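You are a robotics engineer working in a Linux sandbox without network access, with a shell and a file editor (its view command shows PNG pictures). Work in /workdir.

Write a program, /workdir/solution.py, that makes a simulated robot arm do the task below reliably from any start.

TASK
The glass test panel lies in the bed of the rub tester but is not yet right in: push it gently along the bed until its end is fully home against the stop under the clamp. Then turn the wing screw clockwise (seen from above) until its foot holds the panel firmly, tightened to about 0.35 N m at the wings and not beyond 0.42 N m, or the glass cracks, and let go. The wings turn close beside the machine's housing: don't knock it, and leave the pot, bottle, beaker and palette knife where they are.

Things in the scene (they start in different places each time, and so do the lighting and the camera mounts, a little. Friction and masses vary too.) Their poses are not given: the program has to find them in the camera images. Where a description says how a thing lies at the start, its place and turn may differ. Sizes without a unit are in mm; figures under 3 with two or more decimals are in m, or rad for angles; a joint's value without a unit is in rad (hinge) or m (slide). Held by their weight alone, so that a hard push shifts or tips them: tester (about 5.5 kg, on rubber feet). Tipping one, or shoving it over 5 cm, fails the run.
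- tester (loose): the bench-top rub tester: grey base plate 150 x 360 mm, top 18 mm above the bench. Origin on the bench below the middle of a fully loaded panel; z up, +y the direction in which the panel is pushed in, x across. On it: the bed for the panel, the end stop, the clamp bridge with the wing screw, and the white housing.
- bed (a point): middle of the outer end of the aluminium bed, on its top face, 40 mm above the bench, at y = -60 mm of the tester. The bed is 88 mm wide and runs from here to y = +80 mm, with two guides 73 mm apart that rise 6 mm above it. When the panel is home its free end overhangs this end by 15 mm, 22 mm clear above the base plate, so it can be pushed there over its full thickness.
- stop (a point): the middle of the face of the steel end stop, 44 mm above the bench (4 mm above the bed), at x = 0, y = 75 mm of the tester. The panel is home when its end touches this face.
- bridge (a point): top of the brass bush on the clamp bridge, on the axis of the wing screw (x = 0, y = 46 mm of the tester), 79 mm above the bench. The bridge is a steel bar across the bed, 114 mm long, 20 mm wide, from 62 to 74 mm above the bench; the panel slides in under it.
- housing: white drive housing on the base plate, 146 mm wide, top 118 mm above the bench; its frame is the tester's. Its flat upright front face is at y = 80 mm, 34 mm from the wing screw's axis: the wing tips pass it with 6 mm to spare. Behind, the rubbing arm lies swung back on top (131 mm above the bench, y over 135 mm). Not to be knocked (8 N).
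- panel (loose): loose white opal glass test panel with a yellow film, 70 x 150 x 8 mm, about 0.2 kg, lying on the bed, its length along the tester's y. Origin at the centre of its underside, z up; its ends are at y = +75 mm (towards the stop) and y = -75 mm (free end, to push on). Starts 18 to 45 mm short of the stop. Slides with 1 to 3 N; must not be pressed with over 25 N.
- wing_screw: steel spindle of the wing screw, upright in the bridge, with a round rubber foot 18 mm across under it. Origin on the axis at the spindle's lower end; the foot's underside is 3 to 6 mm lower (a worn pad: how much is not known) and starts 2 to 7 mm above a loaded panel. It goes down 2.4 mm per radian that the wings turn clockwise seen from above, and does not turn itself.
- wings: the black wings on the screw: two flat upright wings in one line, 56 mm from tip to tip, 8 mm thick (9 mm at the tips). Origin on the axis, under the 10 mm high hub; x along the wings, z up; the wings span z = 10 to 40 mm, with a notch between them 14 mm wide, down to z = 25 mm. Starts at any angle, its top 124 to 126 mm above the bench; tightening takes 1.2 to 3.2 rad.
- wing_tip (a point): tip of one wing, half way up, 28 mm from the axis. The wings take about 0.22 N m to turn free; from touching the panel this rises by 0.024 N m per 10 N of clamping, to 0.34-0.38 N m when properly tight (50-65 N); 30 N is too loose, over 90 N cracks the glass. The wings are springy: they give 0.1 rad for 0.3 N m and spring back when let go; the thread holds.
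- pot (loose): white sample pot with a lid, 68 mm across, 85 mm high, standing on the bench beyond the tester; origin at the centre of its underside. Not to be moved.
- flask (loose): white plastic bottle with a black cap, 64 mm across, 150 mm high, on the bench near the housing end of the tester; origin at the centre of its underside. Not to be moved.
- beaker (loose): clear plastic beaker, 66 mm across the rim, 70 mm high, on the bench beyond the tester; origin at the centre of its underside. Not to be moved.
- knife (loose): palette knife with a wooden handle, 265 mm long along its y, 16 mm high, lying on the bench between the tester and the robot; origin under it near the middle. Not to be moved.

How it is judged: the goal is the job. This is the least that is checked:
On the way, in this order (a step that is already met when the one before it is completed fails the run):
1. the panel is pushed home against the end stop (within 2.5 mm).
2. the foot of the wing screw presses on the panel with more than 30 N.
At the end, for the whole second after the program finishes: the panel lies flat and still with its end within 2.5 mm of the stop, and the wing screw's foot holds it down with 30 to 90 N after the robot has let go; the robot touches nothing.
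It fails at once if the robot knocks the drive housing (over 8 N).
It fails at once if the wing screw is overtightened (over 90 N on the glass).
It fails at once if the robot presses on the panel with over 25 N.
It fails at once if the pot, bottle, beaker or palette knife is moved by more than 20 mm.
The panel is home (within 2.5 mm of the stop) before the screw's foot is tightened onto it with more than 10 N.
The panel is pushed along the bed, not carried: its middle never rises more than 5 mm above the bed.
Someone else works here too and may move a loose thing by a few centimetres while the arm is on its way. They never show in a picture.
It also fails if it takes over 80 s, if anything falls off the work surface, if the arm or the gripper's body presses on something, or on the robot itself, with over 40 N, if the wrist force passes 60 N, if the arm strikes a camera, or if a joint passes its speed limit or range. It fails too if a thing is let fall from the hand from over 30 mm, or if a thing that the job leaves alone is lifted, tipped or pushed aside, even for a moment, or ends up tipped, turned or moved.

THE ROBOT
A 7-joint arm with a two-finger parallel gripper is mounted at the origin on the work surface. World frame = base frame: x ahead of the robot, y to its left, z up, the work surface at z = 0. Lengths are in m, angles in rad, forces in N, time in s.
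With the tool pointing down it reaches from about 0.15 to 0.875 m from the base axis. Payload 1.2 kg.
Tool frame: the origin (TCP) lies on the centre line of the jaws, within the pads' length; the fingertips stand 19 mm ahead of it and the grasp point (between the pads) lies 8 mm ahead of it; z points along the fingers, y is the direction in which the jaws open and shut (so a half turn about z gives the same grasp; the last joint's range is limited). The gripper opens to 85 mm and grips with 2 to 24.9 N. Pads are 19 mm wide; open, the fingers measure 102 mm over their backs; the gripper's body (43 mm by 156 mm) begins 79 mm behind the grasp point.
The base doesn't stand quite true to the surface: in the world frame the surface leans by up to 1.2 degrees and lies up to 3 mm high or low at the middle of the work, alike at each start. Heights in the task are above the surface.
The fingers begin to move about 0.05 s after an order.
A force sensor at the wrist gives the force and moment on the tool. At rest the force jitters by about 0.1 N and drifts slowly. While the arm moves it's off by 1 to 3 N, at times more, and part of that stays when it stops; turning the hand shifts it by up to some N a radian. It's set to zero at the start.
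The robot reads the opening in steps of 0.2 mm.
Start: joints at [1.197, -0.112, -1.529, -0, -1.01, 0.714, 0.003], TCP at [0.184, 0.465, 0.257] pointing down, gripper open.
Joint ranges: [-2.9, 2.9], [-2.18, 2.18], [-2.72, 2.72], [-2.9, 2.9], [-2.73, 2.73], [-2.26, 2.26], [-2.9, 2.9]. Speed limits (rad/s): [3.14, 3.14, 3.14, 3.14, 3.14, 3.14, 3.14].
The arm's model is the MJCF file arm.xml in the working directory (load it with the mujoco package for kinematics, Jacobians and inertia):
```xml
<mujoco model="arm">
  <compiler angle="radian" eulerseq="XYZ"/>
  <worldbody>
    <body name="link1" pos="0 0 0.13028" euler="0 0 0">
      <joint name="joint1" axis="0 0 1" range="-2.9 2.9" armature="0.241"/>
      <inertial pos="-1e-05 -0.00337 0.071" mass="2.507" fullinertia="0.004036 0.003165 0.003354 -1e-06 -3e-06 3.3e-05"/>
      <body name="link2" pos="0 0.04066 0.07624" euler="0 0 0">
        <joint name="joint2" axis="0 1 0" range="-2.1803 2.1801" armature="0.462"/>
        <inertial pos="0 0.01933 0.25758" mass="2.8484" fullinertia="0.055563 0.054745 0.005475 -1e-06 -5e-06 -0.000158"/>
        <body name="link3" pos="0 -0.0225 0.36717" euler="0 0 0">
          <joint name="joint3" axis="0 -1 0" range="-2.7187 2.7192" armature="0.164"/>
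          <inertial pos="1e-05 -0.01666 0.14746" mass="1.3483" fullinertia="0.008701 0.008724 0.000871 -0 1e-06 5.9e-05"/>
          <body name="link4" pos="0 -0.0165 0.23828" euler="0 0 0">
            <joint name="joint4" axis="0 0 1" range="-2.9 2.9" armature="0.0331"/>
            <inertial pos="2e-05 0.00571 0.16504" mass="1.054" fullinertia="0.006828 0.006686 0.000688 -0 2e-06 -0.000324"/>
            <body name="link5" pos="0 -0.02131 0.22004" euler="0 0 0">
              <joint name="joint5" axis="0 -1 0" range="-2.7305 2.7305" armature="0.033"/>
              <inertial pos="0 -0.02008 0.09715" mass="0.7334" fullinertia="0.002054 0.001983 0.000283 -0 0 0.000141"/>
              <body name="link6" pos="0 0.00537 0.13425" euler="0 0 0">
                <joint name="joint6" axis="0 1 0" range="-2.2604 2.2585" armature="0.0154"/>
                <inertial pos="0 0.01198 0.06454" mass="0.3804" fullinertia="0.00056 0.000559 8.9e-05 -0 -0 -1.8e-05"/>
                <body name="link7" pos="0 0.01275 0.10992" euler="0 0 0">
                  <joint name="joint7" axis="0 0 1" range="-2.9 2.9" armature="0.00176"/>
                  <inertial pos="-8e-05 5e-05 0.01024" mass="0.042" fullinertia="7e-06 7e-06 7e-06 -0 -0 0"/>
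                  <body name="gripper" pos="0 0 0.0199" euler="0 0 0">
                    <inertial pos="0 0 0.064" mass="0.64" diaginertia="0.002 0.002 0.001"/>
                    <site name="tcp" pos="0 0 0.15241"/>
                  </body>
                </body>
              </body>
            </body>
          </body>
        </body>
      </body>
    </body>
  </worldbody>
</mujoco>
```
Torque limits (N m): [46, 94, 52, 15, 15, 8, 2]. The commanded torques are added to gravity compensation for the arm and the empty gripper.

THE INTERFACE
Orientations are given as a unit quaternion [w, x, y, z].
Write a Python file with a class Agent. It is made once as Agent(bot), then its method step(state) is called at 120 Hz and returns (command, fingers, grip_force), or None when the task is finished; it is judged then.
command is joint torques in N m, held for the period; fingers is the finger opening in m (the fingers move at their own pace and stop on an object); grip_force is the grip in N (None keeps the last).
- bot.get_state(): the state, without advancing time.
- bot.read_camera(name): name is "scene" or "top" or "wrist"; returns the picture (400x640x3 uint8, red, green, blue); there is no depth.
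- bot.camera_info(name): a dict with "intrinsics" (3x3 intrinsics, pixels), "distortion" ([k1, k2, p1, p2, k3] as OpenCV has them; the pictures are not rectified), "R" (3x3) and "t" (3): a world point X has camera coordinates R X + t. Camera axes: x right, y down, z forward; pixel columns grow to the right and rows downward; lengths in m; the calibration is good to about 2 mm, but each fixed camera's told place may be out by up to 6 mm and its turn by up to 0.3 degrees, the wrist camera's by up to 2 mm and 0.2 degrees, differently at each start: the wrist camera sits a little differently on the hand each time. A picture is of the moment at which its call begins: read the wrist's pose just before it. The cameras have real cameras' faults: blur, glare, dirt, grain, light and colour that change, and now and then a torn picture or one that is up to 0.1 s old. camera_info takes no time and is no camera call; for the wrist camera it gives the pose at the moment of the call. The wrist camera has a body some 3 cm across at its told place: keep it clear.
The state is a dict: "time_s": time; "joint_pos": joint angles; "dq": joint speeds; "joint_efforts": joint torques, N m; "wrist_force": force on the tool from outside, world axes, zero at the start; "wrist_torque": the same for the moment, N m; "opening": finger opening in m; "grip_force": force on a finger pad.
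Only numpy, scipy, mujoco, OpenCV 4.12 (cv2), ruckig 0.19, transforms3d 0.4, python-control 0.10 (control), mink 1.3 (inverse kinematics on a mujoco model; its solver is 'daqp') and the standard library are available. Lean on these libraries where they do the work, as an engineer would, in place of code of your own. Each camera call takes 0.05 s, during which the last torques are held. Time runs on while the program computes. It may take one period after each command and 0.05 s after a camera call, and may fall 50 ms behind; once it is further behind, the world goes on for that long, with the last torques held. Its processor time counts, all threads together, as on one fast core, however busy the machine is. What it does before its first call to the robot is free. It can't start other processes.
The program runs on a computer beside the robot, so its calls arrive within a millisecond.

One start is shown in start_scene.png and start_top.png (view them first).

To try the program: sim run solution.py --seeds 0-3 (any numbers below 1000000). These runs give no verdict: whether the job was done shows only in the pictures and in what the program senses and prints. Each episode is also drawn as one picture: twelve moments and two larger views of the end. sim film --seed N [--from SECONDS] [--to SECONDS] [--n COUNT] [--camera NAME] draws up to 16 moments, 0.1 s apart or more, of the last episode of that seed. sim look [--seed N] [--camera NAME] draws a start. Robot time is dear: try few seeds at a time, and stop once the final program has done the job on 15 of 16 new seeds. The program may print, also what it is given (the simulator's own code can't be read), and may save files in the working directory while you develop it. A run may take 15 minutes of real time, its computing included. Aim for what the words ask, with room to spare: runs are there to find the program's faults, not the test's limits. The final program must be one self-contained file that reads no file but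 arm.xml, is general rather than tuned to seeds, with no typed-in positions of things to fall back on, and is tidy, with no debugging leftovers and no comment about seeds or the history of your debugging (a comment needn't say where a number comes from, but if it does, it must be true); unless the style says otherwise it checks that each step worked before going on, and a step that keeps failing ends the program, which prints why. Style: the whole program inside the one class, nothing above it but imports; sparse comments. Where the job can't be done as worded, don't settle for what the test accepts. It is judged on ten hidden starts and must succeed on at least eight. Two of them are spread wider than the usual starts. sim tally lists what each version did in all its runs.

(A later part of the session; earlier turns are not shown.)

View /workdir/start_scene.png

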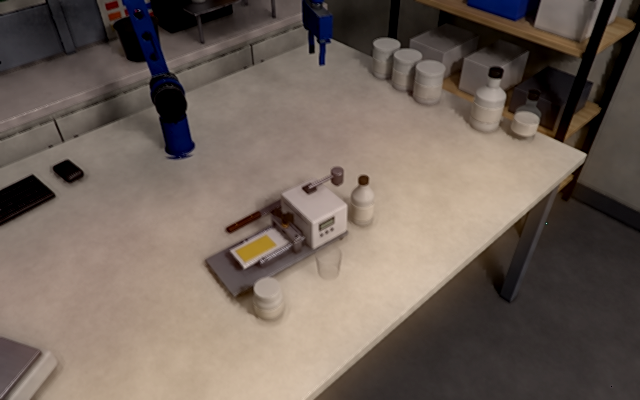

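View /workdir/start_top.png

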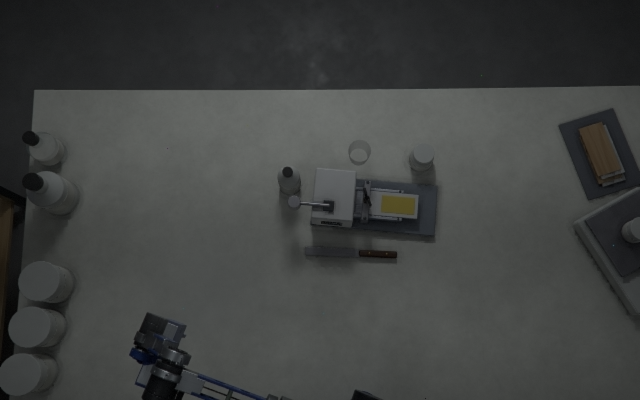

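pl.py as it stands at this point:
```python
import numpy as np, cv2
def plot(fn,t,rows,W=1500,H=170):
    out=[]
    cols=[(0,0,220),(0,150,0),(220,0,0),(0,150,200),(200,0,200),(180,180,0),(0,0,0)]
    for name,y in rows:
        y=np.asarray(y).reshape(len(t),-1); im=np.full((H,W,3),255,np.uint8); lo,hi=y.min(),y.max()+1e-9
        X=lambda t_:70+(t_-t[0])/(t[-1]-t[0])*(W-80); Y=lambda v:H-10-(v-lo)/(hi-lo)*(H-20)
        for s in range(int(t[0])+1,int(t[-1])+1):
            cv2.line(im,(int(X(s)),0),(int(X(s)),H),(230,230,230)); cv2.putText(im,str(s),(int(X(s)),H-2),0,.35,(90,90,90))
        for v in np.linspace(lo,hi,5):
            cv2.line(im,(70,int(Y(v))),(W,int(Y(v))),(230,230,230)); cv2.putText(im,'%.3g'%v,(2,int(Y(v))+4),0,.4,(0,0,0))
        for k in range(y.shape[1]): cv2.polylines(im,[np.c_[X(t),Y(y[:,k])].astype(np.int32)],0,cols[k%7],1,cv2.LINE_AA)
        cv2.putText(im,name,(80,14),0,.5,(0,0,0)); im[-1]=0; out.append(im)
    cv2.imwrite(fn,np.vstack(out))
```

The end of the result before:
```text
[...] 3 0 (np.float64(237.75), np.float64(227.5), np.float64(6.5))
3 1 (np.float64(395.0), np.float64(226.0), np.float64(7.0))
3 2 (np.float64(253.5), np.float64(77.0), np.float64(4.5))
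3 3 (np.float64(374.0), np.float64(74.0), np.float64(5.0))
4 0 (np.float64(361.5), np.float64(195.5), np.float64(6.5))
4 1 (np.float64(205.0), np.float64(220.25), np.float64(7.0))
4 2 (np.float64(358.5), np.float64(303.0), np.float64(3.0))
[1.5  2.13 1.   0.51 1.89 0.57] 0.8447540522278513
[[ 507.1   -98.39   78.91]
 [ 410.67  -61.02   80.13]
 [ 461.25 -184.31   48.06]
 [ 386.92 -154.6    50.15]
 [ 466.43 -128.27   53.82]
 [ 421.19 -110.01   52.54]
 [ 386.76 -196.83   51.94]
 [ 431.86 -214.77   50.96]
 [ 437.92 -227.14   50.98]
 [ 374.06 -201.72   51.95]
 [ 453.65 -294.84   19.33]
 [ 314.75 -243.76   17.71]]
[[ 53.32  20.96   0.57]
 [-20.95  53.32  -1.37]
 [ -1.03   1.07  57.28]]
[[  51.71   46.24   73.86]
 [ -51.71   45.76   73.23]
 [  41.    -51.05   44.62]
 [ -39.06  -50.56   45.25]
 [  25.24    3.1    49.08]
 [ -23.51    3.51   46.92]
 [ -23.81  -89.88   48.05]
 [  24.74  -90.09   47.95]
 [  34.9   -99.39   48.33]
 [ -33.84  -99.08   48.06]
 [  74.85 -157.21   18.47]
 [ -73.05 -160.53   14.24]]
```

```bash
cd /workdir; cat > ex2.py <<'E'
import numpy as np, cv2, mujoco, mink, pickle, time, os
from ruckig import Ruckig, InputParameter, Trajectory
from scipy.spatial.transform import Rotation
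class Agent:
    DT=1/120
    KP=np.array([700,1400,700,90,120,45,8.]); KD=np.array([32,62,22,4.2,4.2,2.0,.22]); FR=np.array([1.5,2.2,2,.25,.3,.15,.04])
    LEAK=np.array([.02,1,1,.03,1,.03,1])
    def __init__(s,bot):
        s.bot=bot
        s.m=mujoco.MjModel.from_xml_path('arm.xml'); s.m.opt.gravity[:]=0; s.d=mujoco.MjData(s.m)
        s.cfg=mink.Configuration(s.m)
        s.task=mink.FrameTask('tcp','site',1.0,0.3); s.post=mink.PostureTask(s.m,[0,1e-3,1e-3,2e-3,1e-3,1e-3,0])
        s.st=bot.get_state(); s.q=s.st['joint_pos'].copy(); s.v=np.zeros(7); s.I=np.zeros(7); s.qm=s.q.copy(); s.t=0
        s.cfg.update(s.q); s.q0=s.q.copy(); s.f=0.085; s.log=[]; s.pics=[]; s.g=s.run()
        p,R=s.fk(s.q); s.pose=np.r_[p,np.arctan2(-R[1,0],-R[0,0])]
    def fk(s,q):
        s.d.qpos[:]=q; mujoco.mj_kinematics(s.m,s.d); return s.d.site_xpos[0].copy(), s.d.site_xmat[0].reshape(3,3).copy()
    def move(s,g,v=.45):
        i=InputParameter(4); i.current_position=s.pose; i.target_position=g; i.max_velocity=[v,v,v,1.8]; i.max_acceleration=[.8,.8,.8,4]; i.max_jerk=[4,4,4,20]
        T=Trajectory(4); Ruckig(4).calculate(i,T); t0=s.st['time_s']
        while True:
            t=s.st['time_s']-t0; s.pose=np.array(T.at_time(min(t,T.duration))[0]); yield
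            if t>T.duration: break
    def wait(s,T):
        t0=s.st['time_s']
        while s.st['time_s']-t0<T: yield
    def snap(s,n):
        i=s.bot.camera_info(n); q=s.bot.get_state()['joint_pos']; im=s.bot.read_camera(n); s.pics.append((n,i,im,q,s.fk(q))); return i,im
    def run(s):
        s.snap('scene'); yield
        i,im=s.snap('top'); yield
        f=cv2.GaussianBlur(im,(0,0),2).astype(float); f/=np.median(f[120:300,150:500].reshape(-1,3),0)
        y=(np.minimum(f[...,0],f[...,1])-f[...,2])/(f.sum(2)/3+.2); y[:,530:]=0; y[:,:100]=0; y[:100]=0
        v,u=np.nonzero(y>.6*y.max()); r=i['R'].T@np.linalg.solve(i['intrinsics'],[u.mean(),v.mean(),1]); c=-i['R'].T@i['t']; P=c+r*(.048-c[2])/r[2]
        ev=np.linalg.eigh(np.cov(u,v))[1][:,1]; ey=i['R'].T@[ev[0],ev[1],0]; ey[2]=0; ey/=np.linalg.norm(ey); ey*=np.sign(ey[1]); ex=np.cross(ey,[0,0,1])
        yaw=np.arctan2(ex[1],ex[0])
        for dx,dy,z,dyaw in [(0,.03,.25,0),(0,.125,.18,np.pi/2),(0,.09,.18,np.pi/2),(-.02,.07,.18,0),(0,.07,.18,-np.pi/2),(0,-.06,.15,-np.pi/2)]:
            p=P+dy*ey+dx*ex; p[2]=z
            yield from s.move(np.r_[p,yaw+dyaw]); yield from s.wait(.4); s.snap('wrist'); yield
        pickle.dump((s.log,s.pics,P,yaw),open(f'd/e2_{int(P[0]*1e3)}.pk','wb'))
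    def step(s,st):
        s.st=st; dt=max(st['time_s']-s.t,s.DT); s.t=st['time_s']
        try: next(s.g)
        except StopIteration: return None
        R=Rotation.from_euler('z',s.pose[3]).as_matrix()@np.diag([-1.,1,-1])
        s.task.set_target(mink.SE3.from_rotation_and_translation(mink.SO3.from_matrix(R),s.pose[:3]))
        s.post.set_target(s.q+.02*(s.q0-s.q))
        v=mink.solve_ik(s.cfg,[s.task,s.post],dt,'daqp',1e-8); s.cfg.integrate_inplace(v,dt); s.q=s.cfg.q.copy()
        a=(v-s.v)/dt if s.t>.2 else 0*v; s.v=v
        d=s.d; d.qpos[:]=s.q; d.qvel[:]=v; d.qacc[:]=np.clip(a,-6,6); mujoco.mj_inverse(s.m,d); ff=d.qfrc_inverse.copy()
        s.qm+=st['dq']*s.DT; s.qm+=s.LEAK*(st['joint_pos']-s.qm); s.qm=np.clip(s.qm,st['joint_pos']-.005,st['joint_pos']+.005)
        e=s.q-s.qm; s.I=np.clip(s.I+3*s.KP*e*s.DT,-2*s.FR-.3,2*s.FR+.3)
        tau=ff+s.KP*e+s.I+s.KD*(v-st['dq'])+s.FR*np.tanh(v/.01)
        s.log.append(dict(st,qr=s.q.copy(),vr=s.v.copy(),tau=tau,ff=ff,pe=s.fk(st['joint_pos'])[0]-s.pose[:3]))
        return tau,s.f,20
E
sim run ex2.py --seeds 9; cat > pl2.py <<'E'
import pickle,numpy as np,cv2,sys
from pl import plot
L,P,*_=pickle.load(open(sys.argv[1],'rb'))
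g=lambda k:np.array([l[k] for l in L]);t=g('time_s')
plot('pics/a.png',t,[('e',(g('qr')-g('joint_pos'))[:,:6]),('pe',g('pe')*1e3),('dq',g('dq')),('tau-ff',(g('tau')-g('ff'))[:,:3]),('tau-ff',(g('tau')-g('ff'))[:,3:]),('F',g('wrist_force')),('Tz',g('wrist_torque')[:,2]),('q7e',(g('qr')-g('joint_pos'))[:,6])])
I=[p[2][...,::-1] for p in P[2:]]
cv2.imwrite('pics/m.png',np.vstack([np.hstack(I[k:k+2]) for k in (0,2,4)]))
E
python pl2.py d/e2_*.pk
```

View /workdir/pics/a.png

View /workdir/pics/m.png

```text
seed 9: stopped at 0.08 s: joint 6 passed its speed limit (0.08 s)
  peaks (forces smoothed over 0.04 s; joint_speed as a share of its limit): {'wrist_N': 5.01, 'joint_speed': 1.32}
1 run
Traceback (most recent call last):
  File "/workdir/pl2.py", line 3, in <module>
    L,P,*_=pickle.load(open(sys.argv[1],'rb'))
                       ~~~~^^^^^^^^^^^^^^^^^^
FileNotFoundError: [Errno 2] No such file or directory: 'd/e2_*.pk'
```

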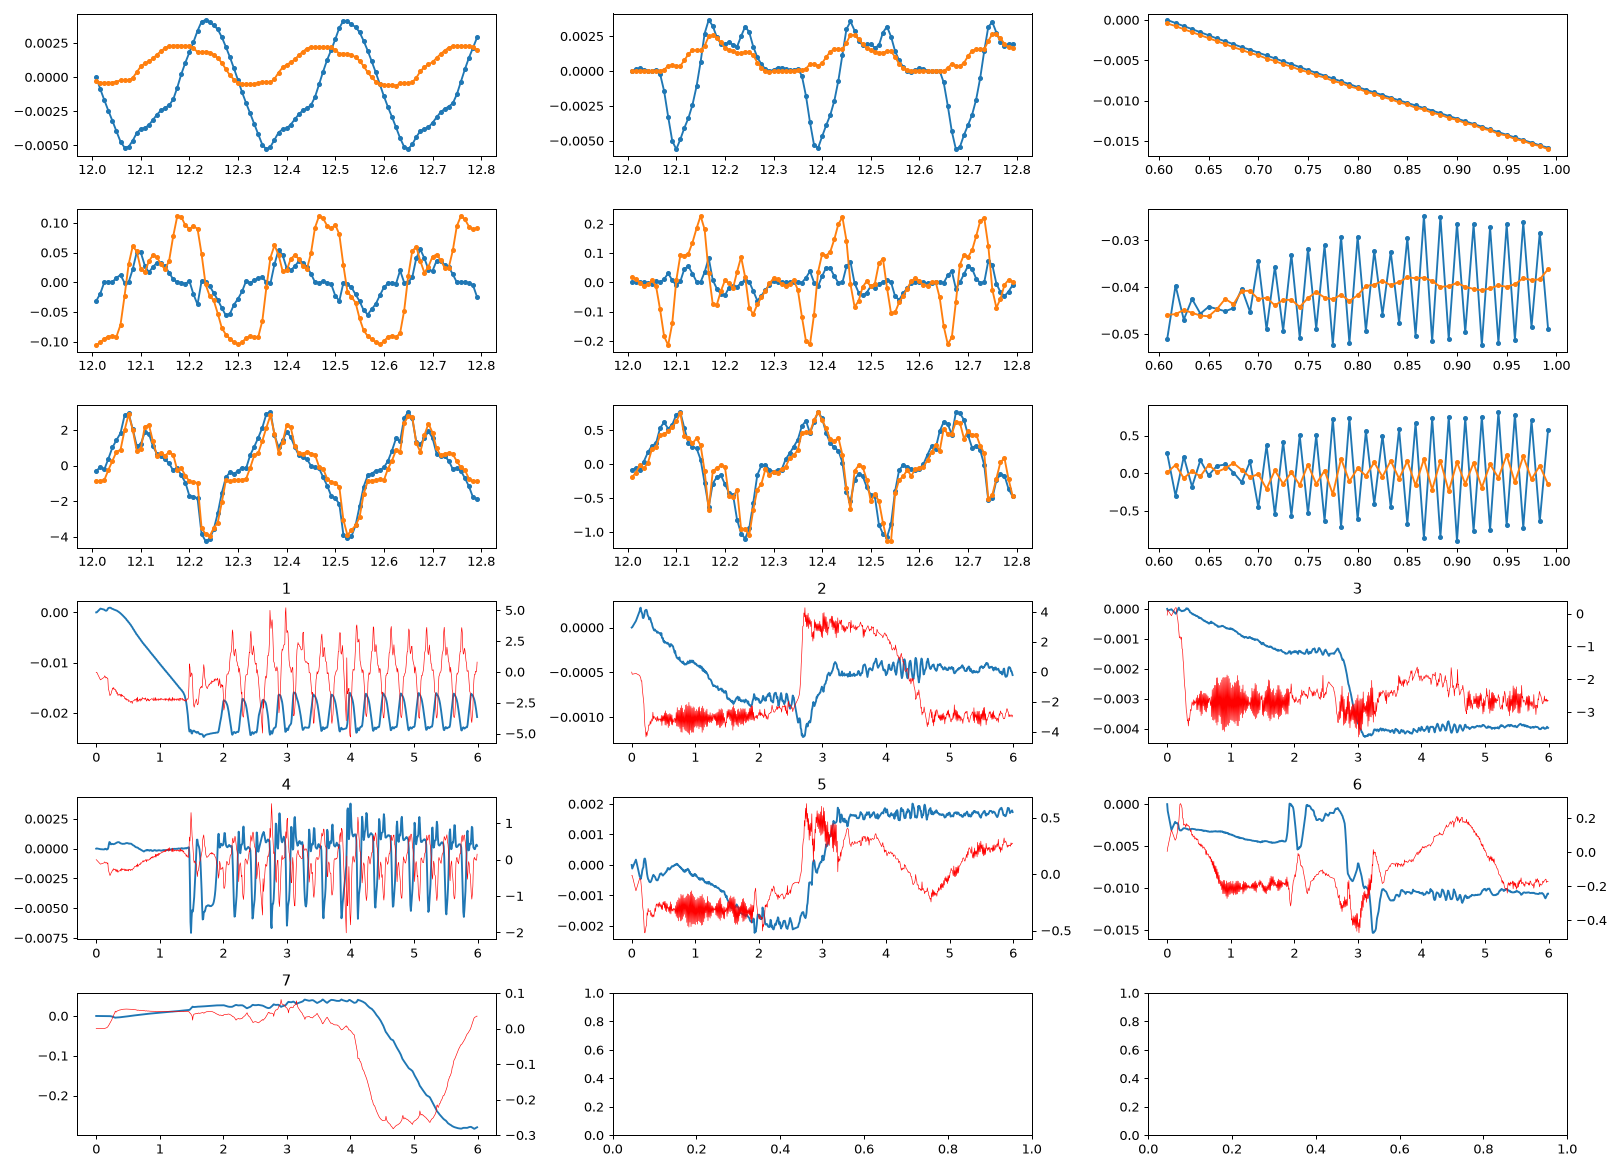

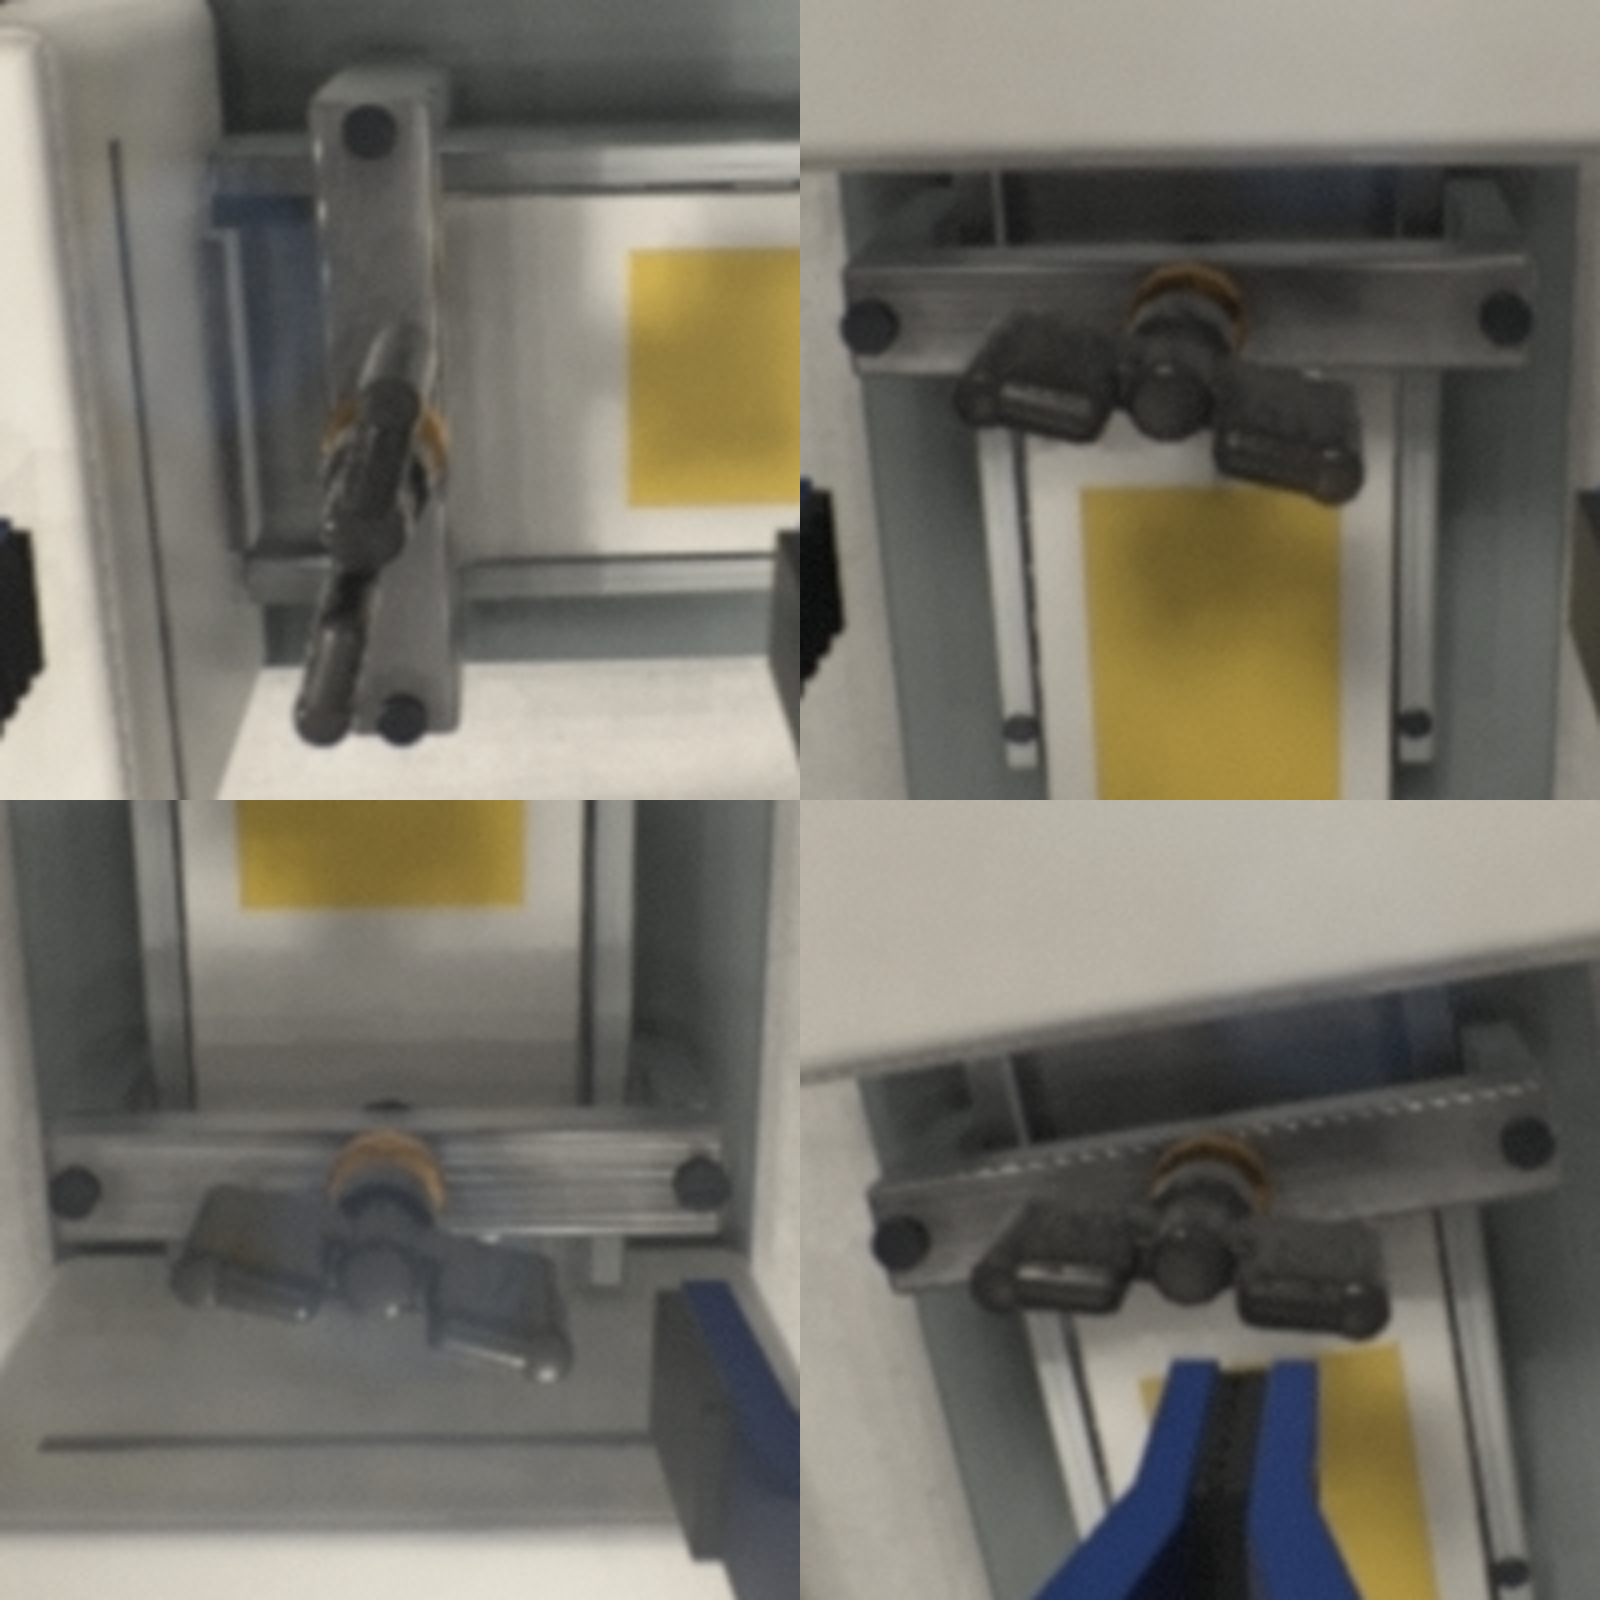

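```bash
cd /workdir; python - <<'E'
s=open('ex2.py').read()
s=s.replace("s.pose=np.r_[p,np.arctan2(-R[1,0],-R[0,0])]","s.pose=np.r_[p,Rotation.from_matrix(R@np.diag([-1.,1,-1])).as_euler('zyx')]; s.calm=False; s.tm=np.zeros(7)")
s=s.replace("InputParameter(4)","InputParameter(6)").replace("Trajectory(4); Ruckig(4)","Trajectory(6); Ruckig(6)").replace("v,1.8]","v,1.8,1,1]").replace(".8,4]",".8,4,4,4]").replace("4,20]","4,20,20,20]").replace("i.target_position=g","i.target_position=np.r_[g,0,0]")
s=s.replace("from_euler('z',s.pose[3])","from_euler('zyx',s.pose[3:])")
s=s.replace("        i=s.bot.camera_info(n); q=","        s.calm=True; yield; s.calm=False\n        i=s.bot.camera_info(n); q=")
s=s.replace("s.snap(","yield from s.snap(")
s=s.replace("        s.log.append","        s.tm+=.15*(tau-s.tm)\n        if s.calm: tau=.7*s.tm\n        s.log.append")
open('ex2.py','w').write(s)
E
sim run ex2.py --seeds 9;python pl2.py d/e2_*.pk
```

```text
seed 9: ran (12.61 s, 0.05 s of it while the program computed)
  peaks (forces smoothed over 0.04 s; joint_speed as a share of its limit): {'wrist_N': 1.34, 'joint_speed': 0.59}
seed 9 drawn, picture: /workdir/pics/film_5_9.png
1 run
```

View /workdir/pics/a.png

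View /workdir/pics/m.png

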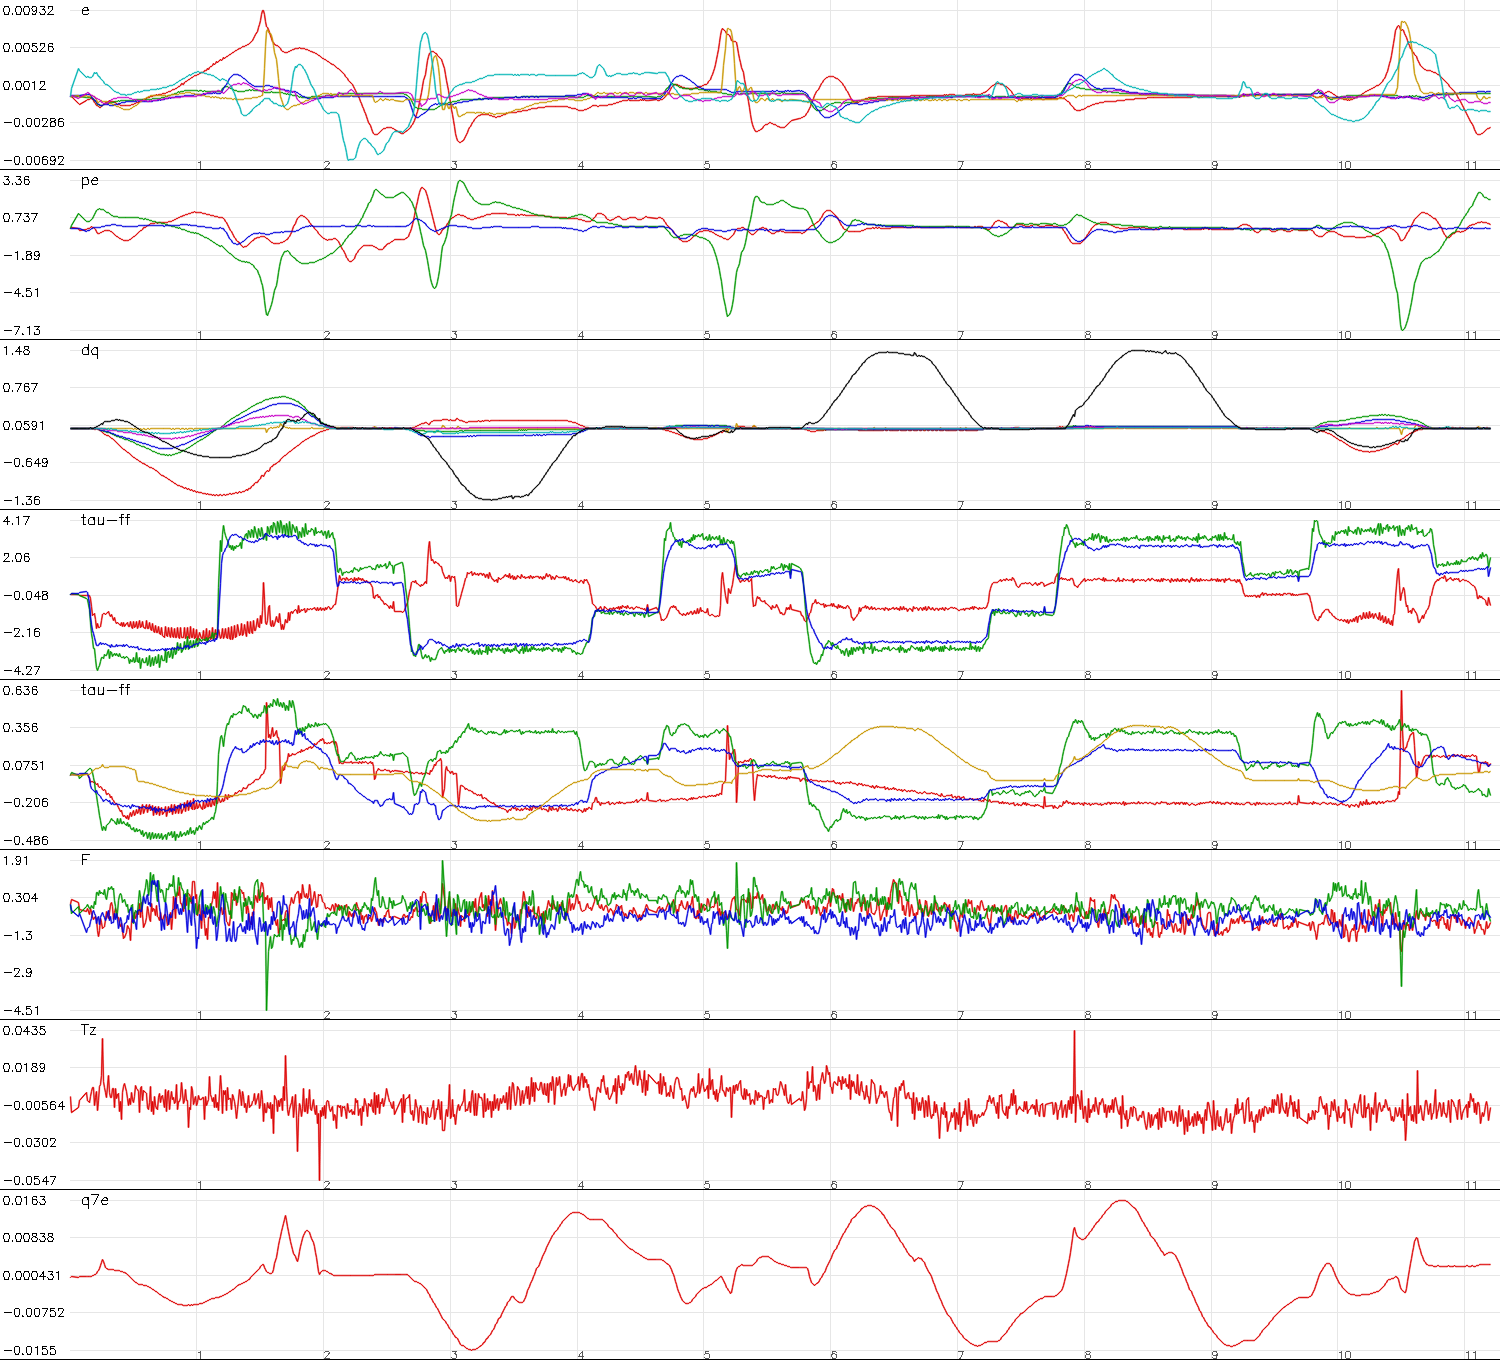

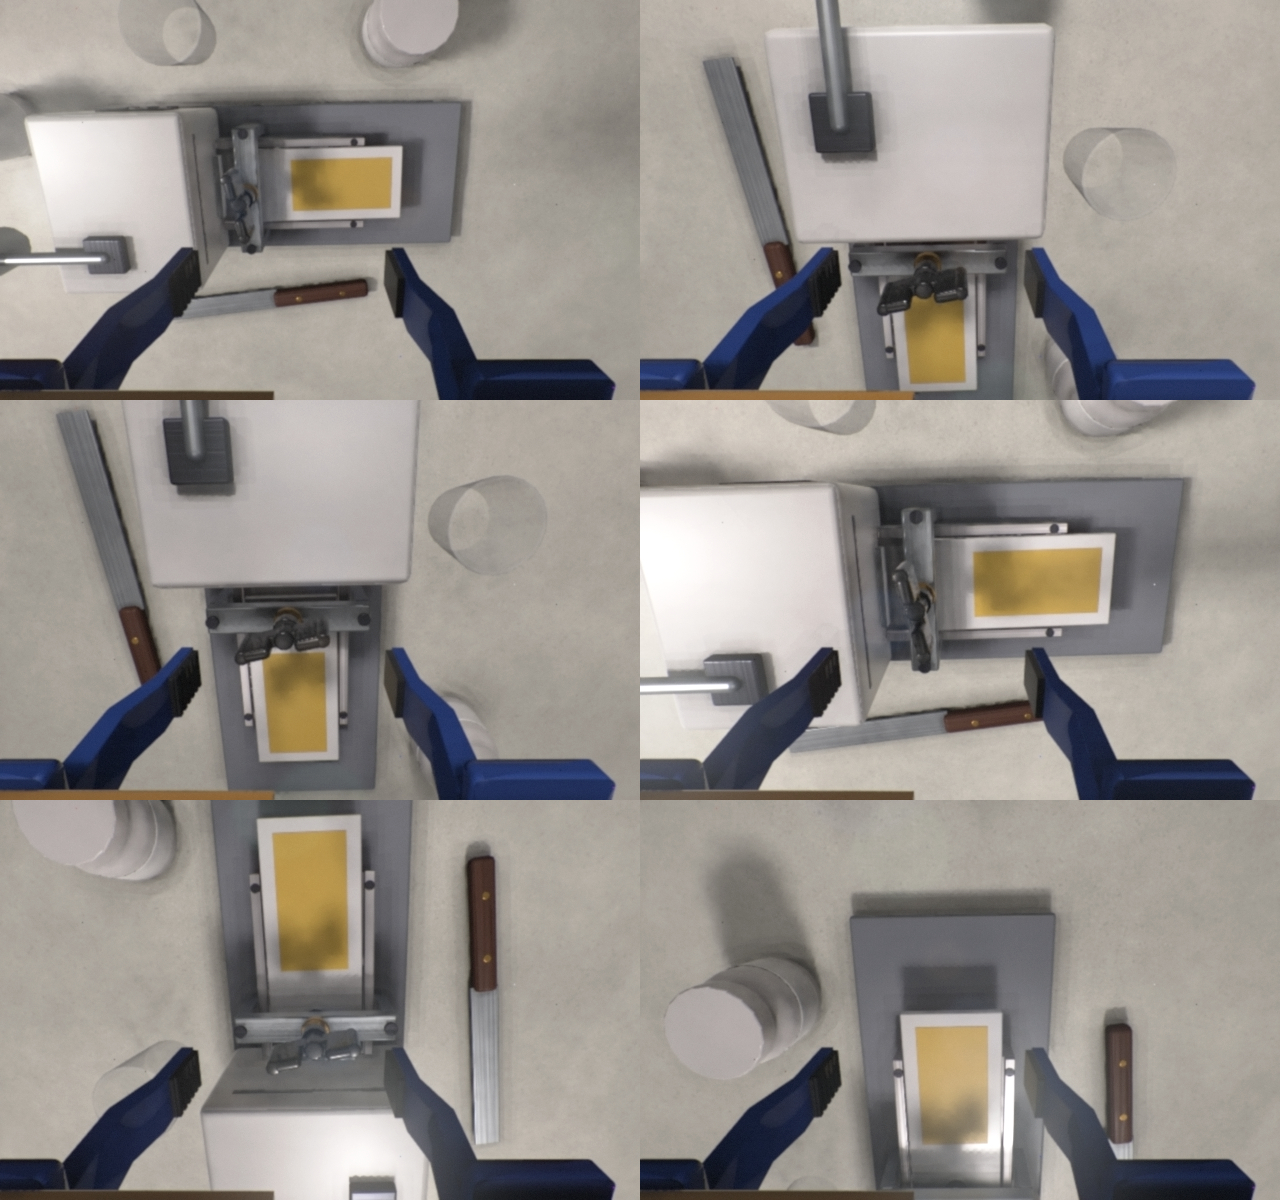

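```bash
cd /workdir; sim run ex2.py --seeds 1,8,11,4 2>&1 | grep -v drawn; python -c "
import pickle,glob,cv2,numpy as np
R=[]
for f in sorted(glob.glob('d/e2*')):
  P=pickle.load(open(f,'rb'))[1];print(f);R.append(np.hstack([P[k][2][...,::-1] for k in (2,3,6)]))
cv2.imwrite('pics/m.png',np.vstack(R))"
```

View /workdir/pics/m.png

```text
seed 1: ran (12.42 s)
  peaks (forces smoothed over 0.04 s; joint_speed as a share of its limit): {'wrist_N': 1.64, 'joint_speed': 0.59}
seed 8: ran (12.2 s, 0.07 s of it while the program computed)
  peaks (forces smoothed over 0.04 s; joint_speed as a share of its limit): {'wrist_N': 1.58, 'joint_speed': 0.59}
seed 11: ran (12.52 s)
  peaks (forces smoothed over 0.04 s; joint_speed as a share of its limit): {'wrist_N': 1.4, 'joint_speed': 0.58}
seed 4: ran (12.42 s, 0.06 s of it while the program computed)
  peaks (forces smoothed over 0.04 s; joint_speed as a share of its limit): {'wrist_N': 1.27, 'joint_speed': 0.58}
4 run
d/e2_512.pk
d/e2_516.pk
d/e2_547.pk
d/e2_596.pk
d/e2_688.pk
```

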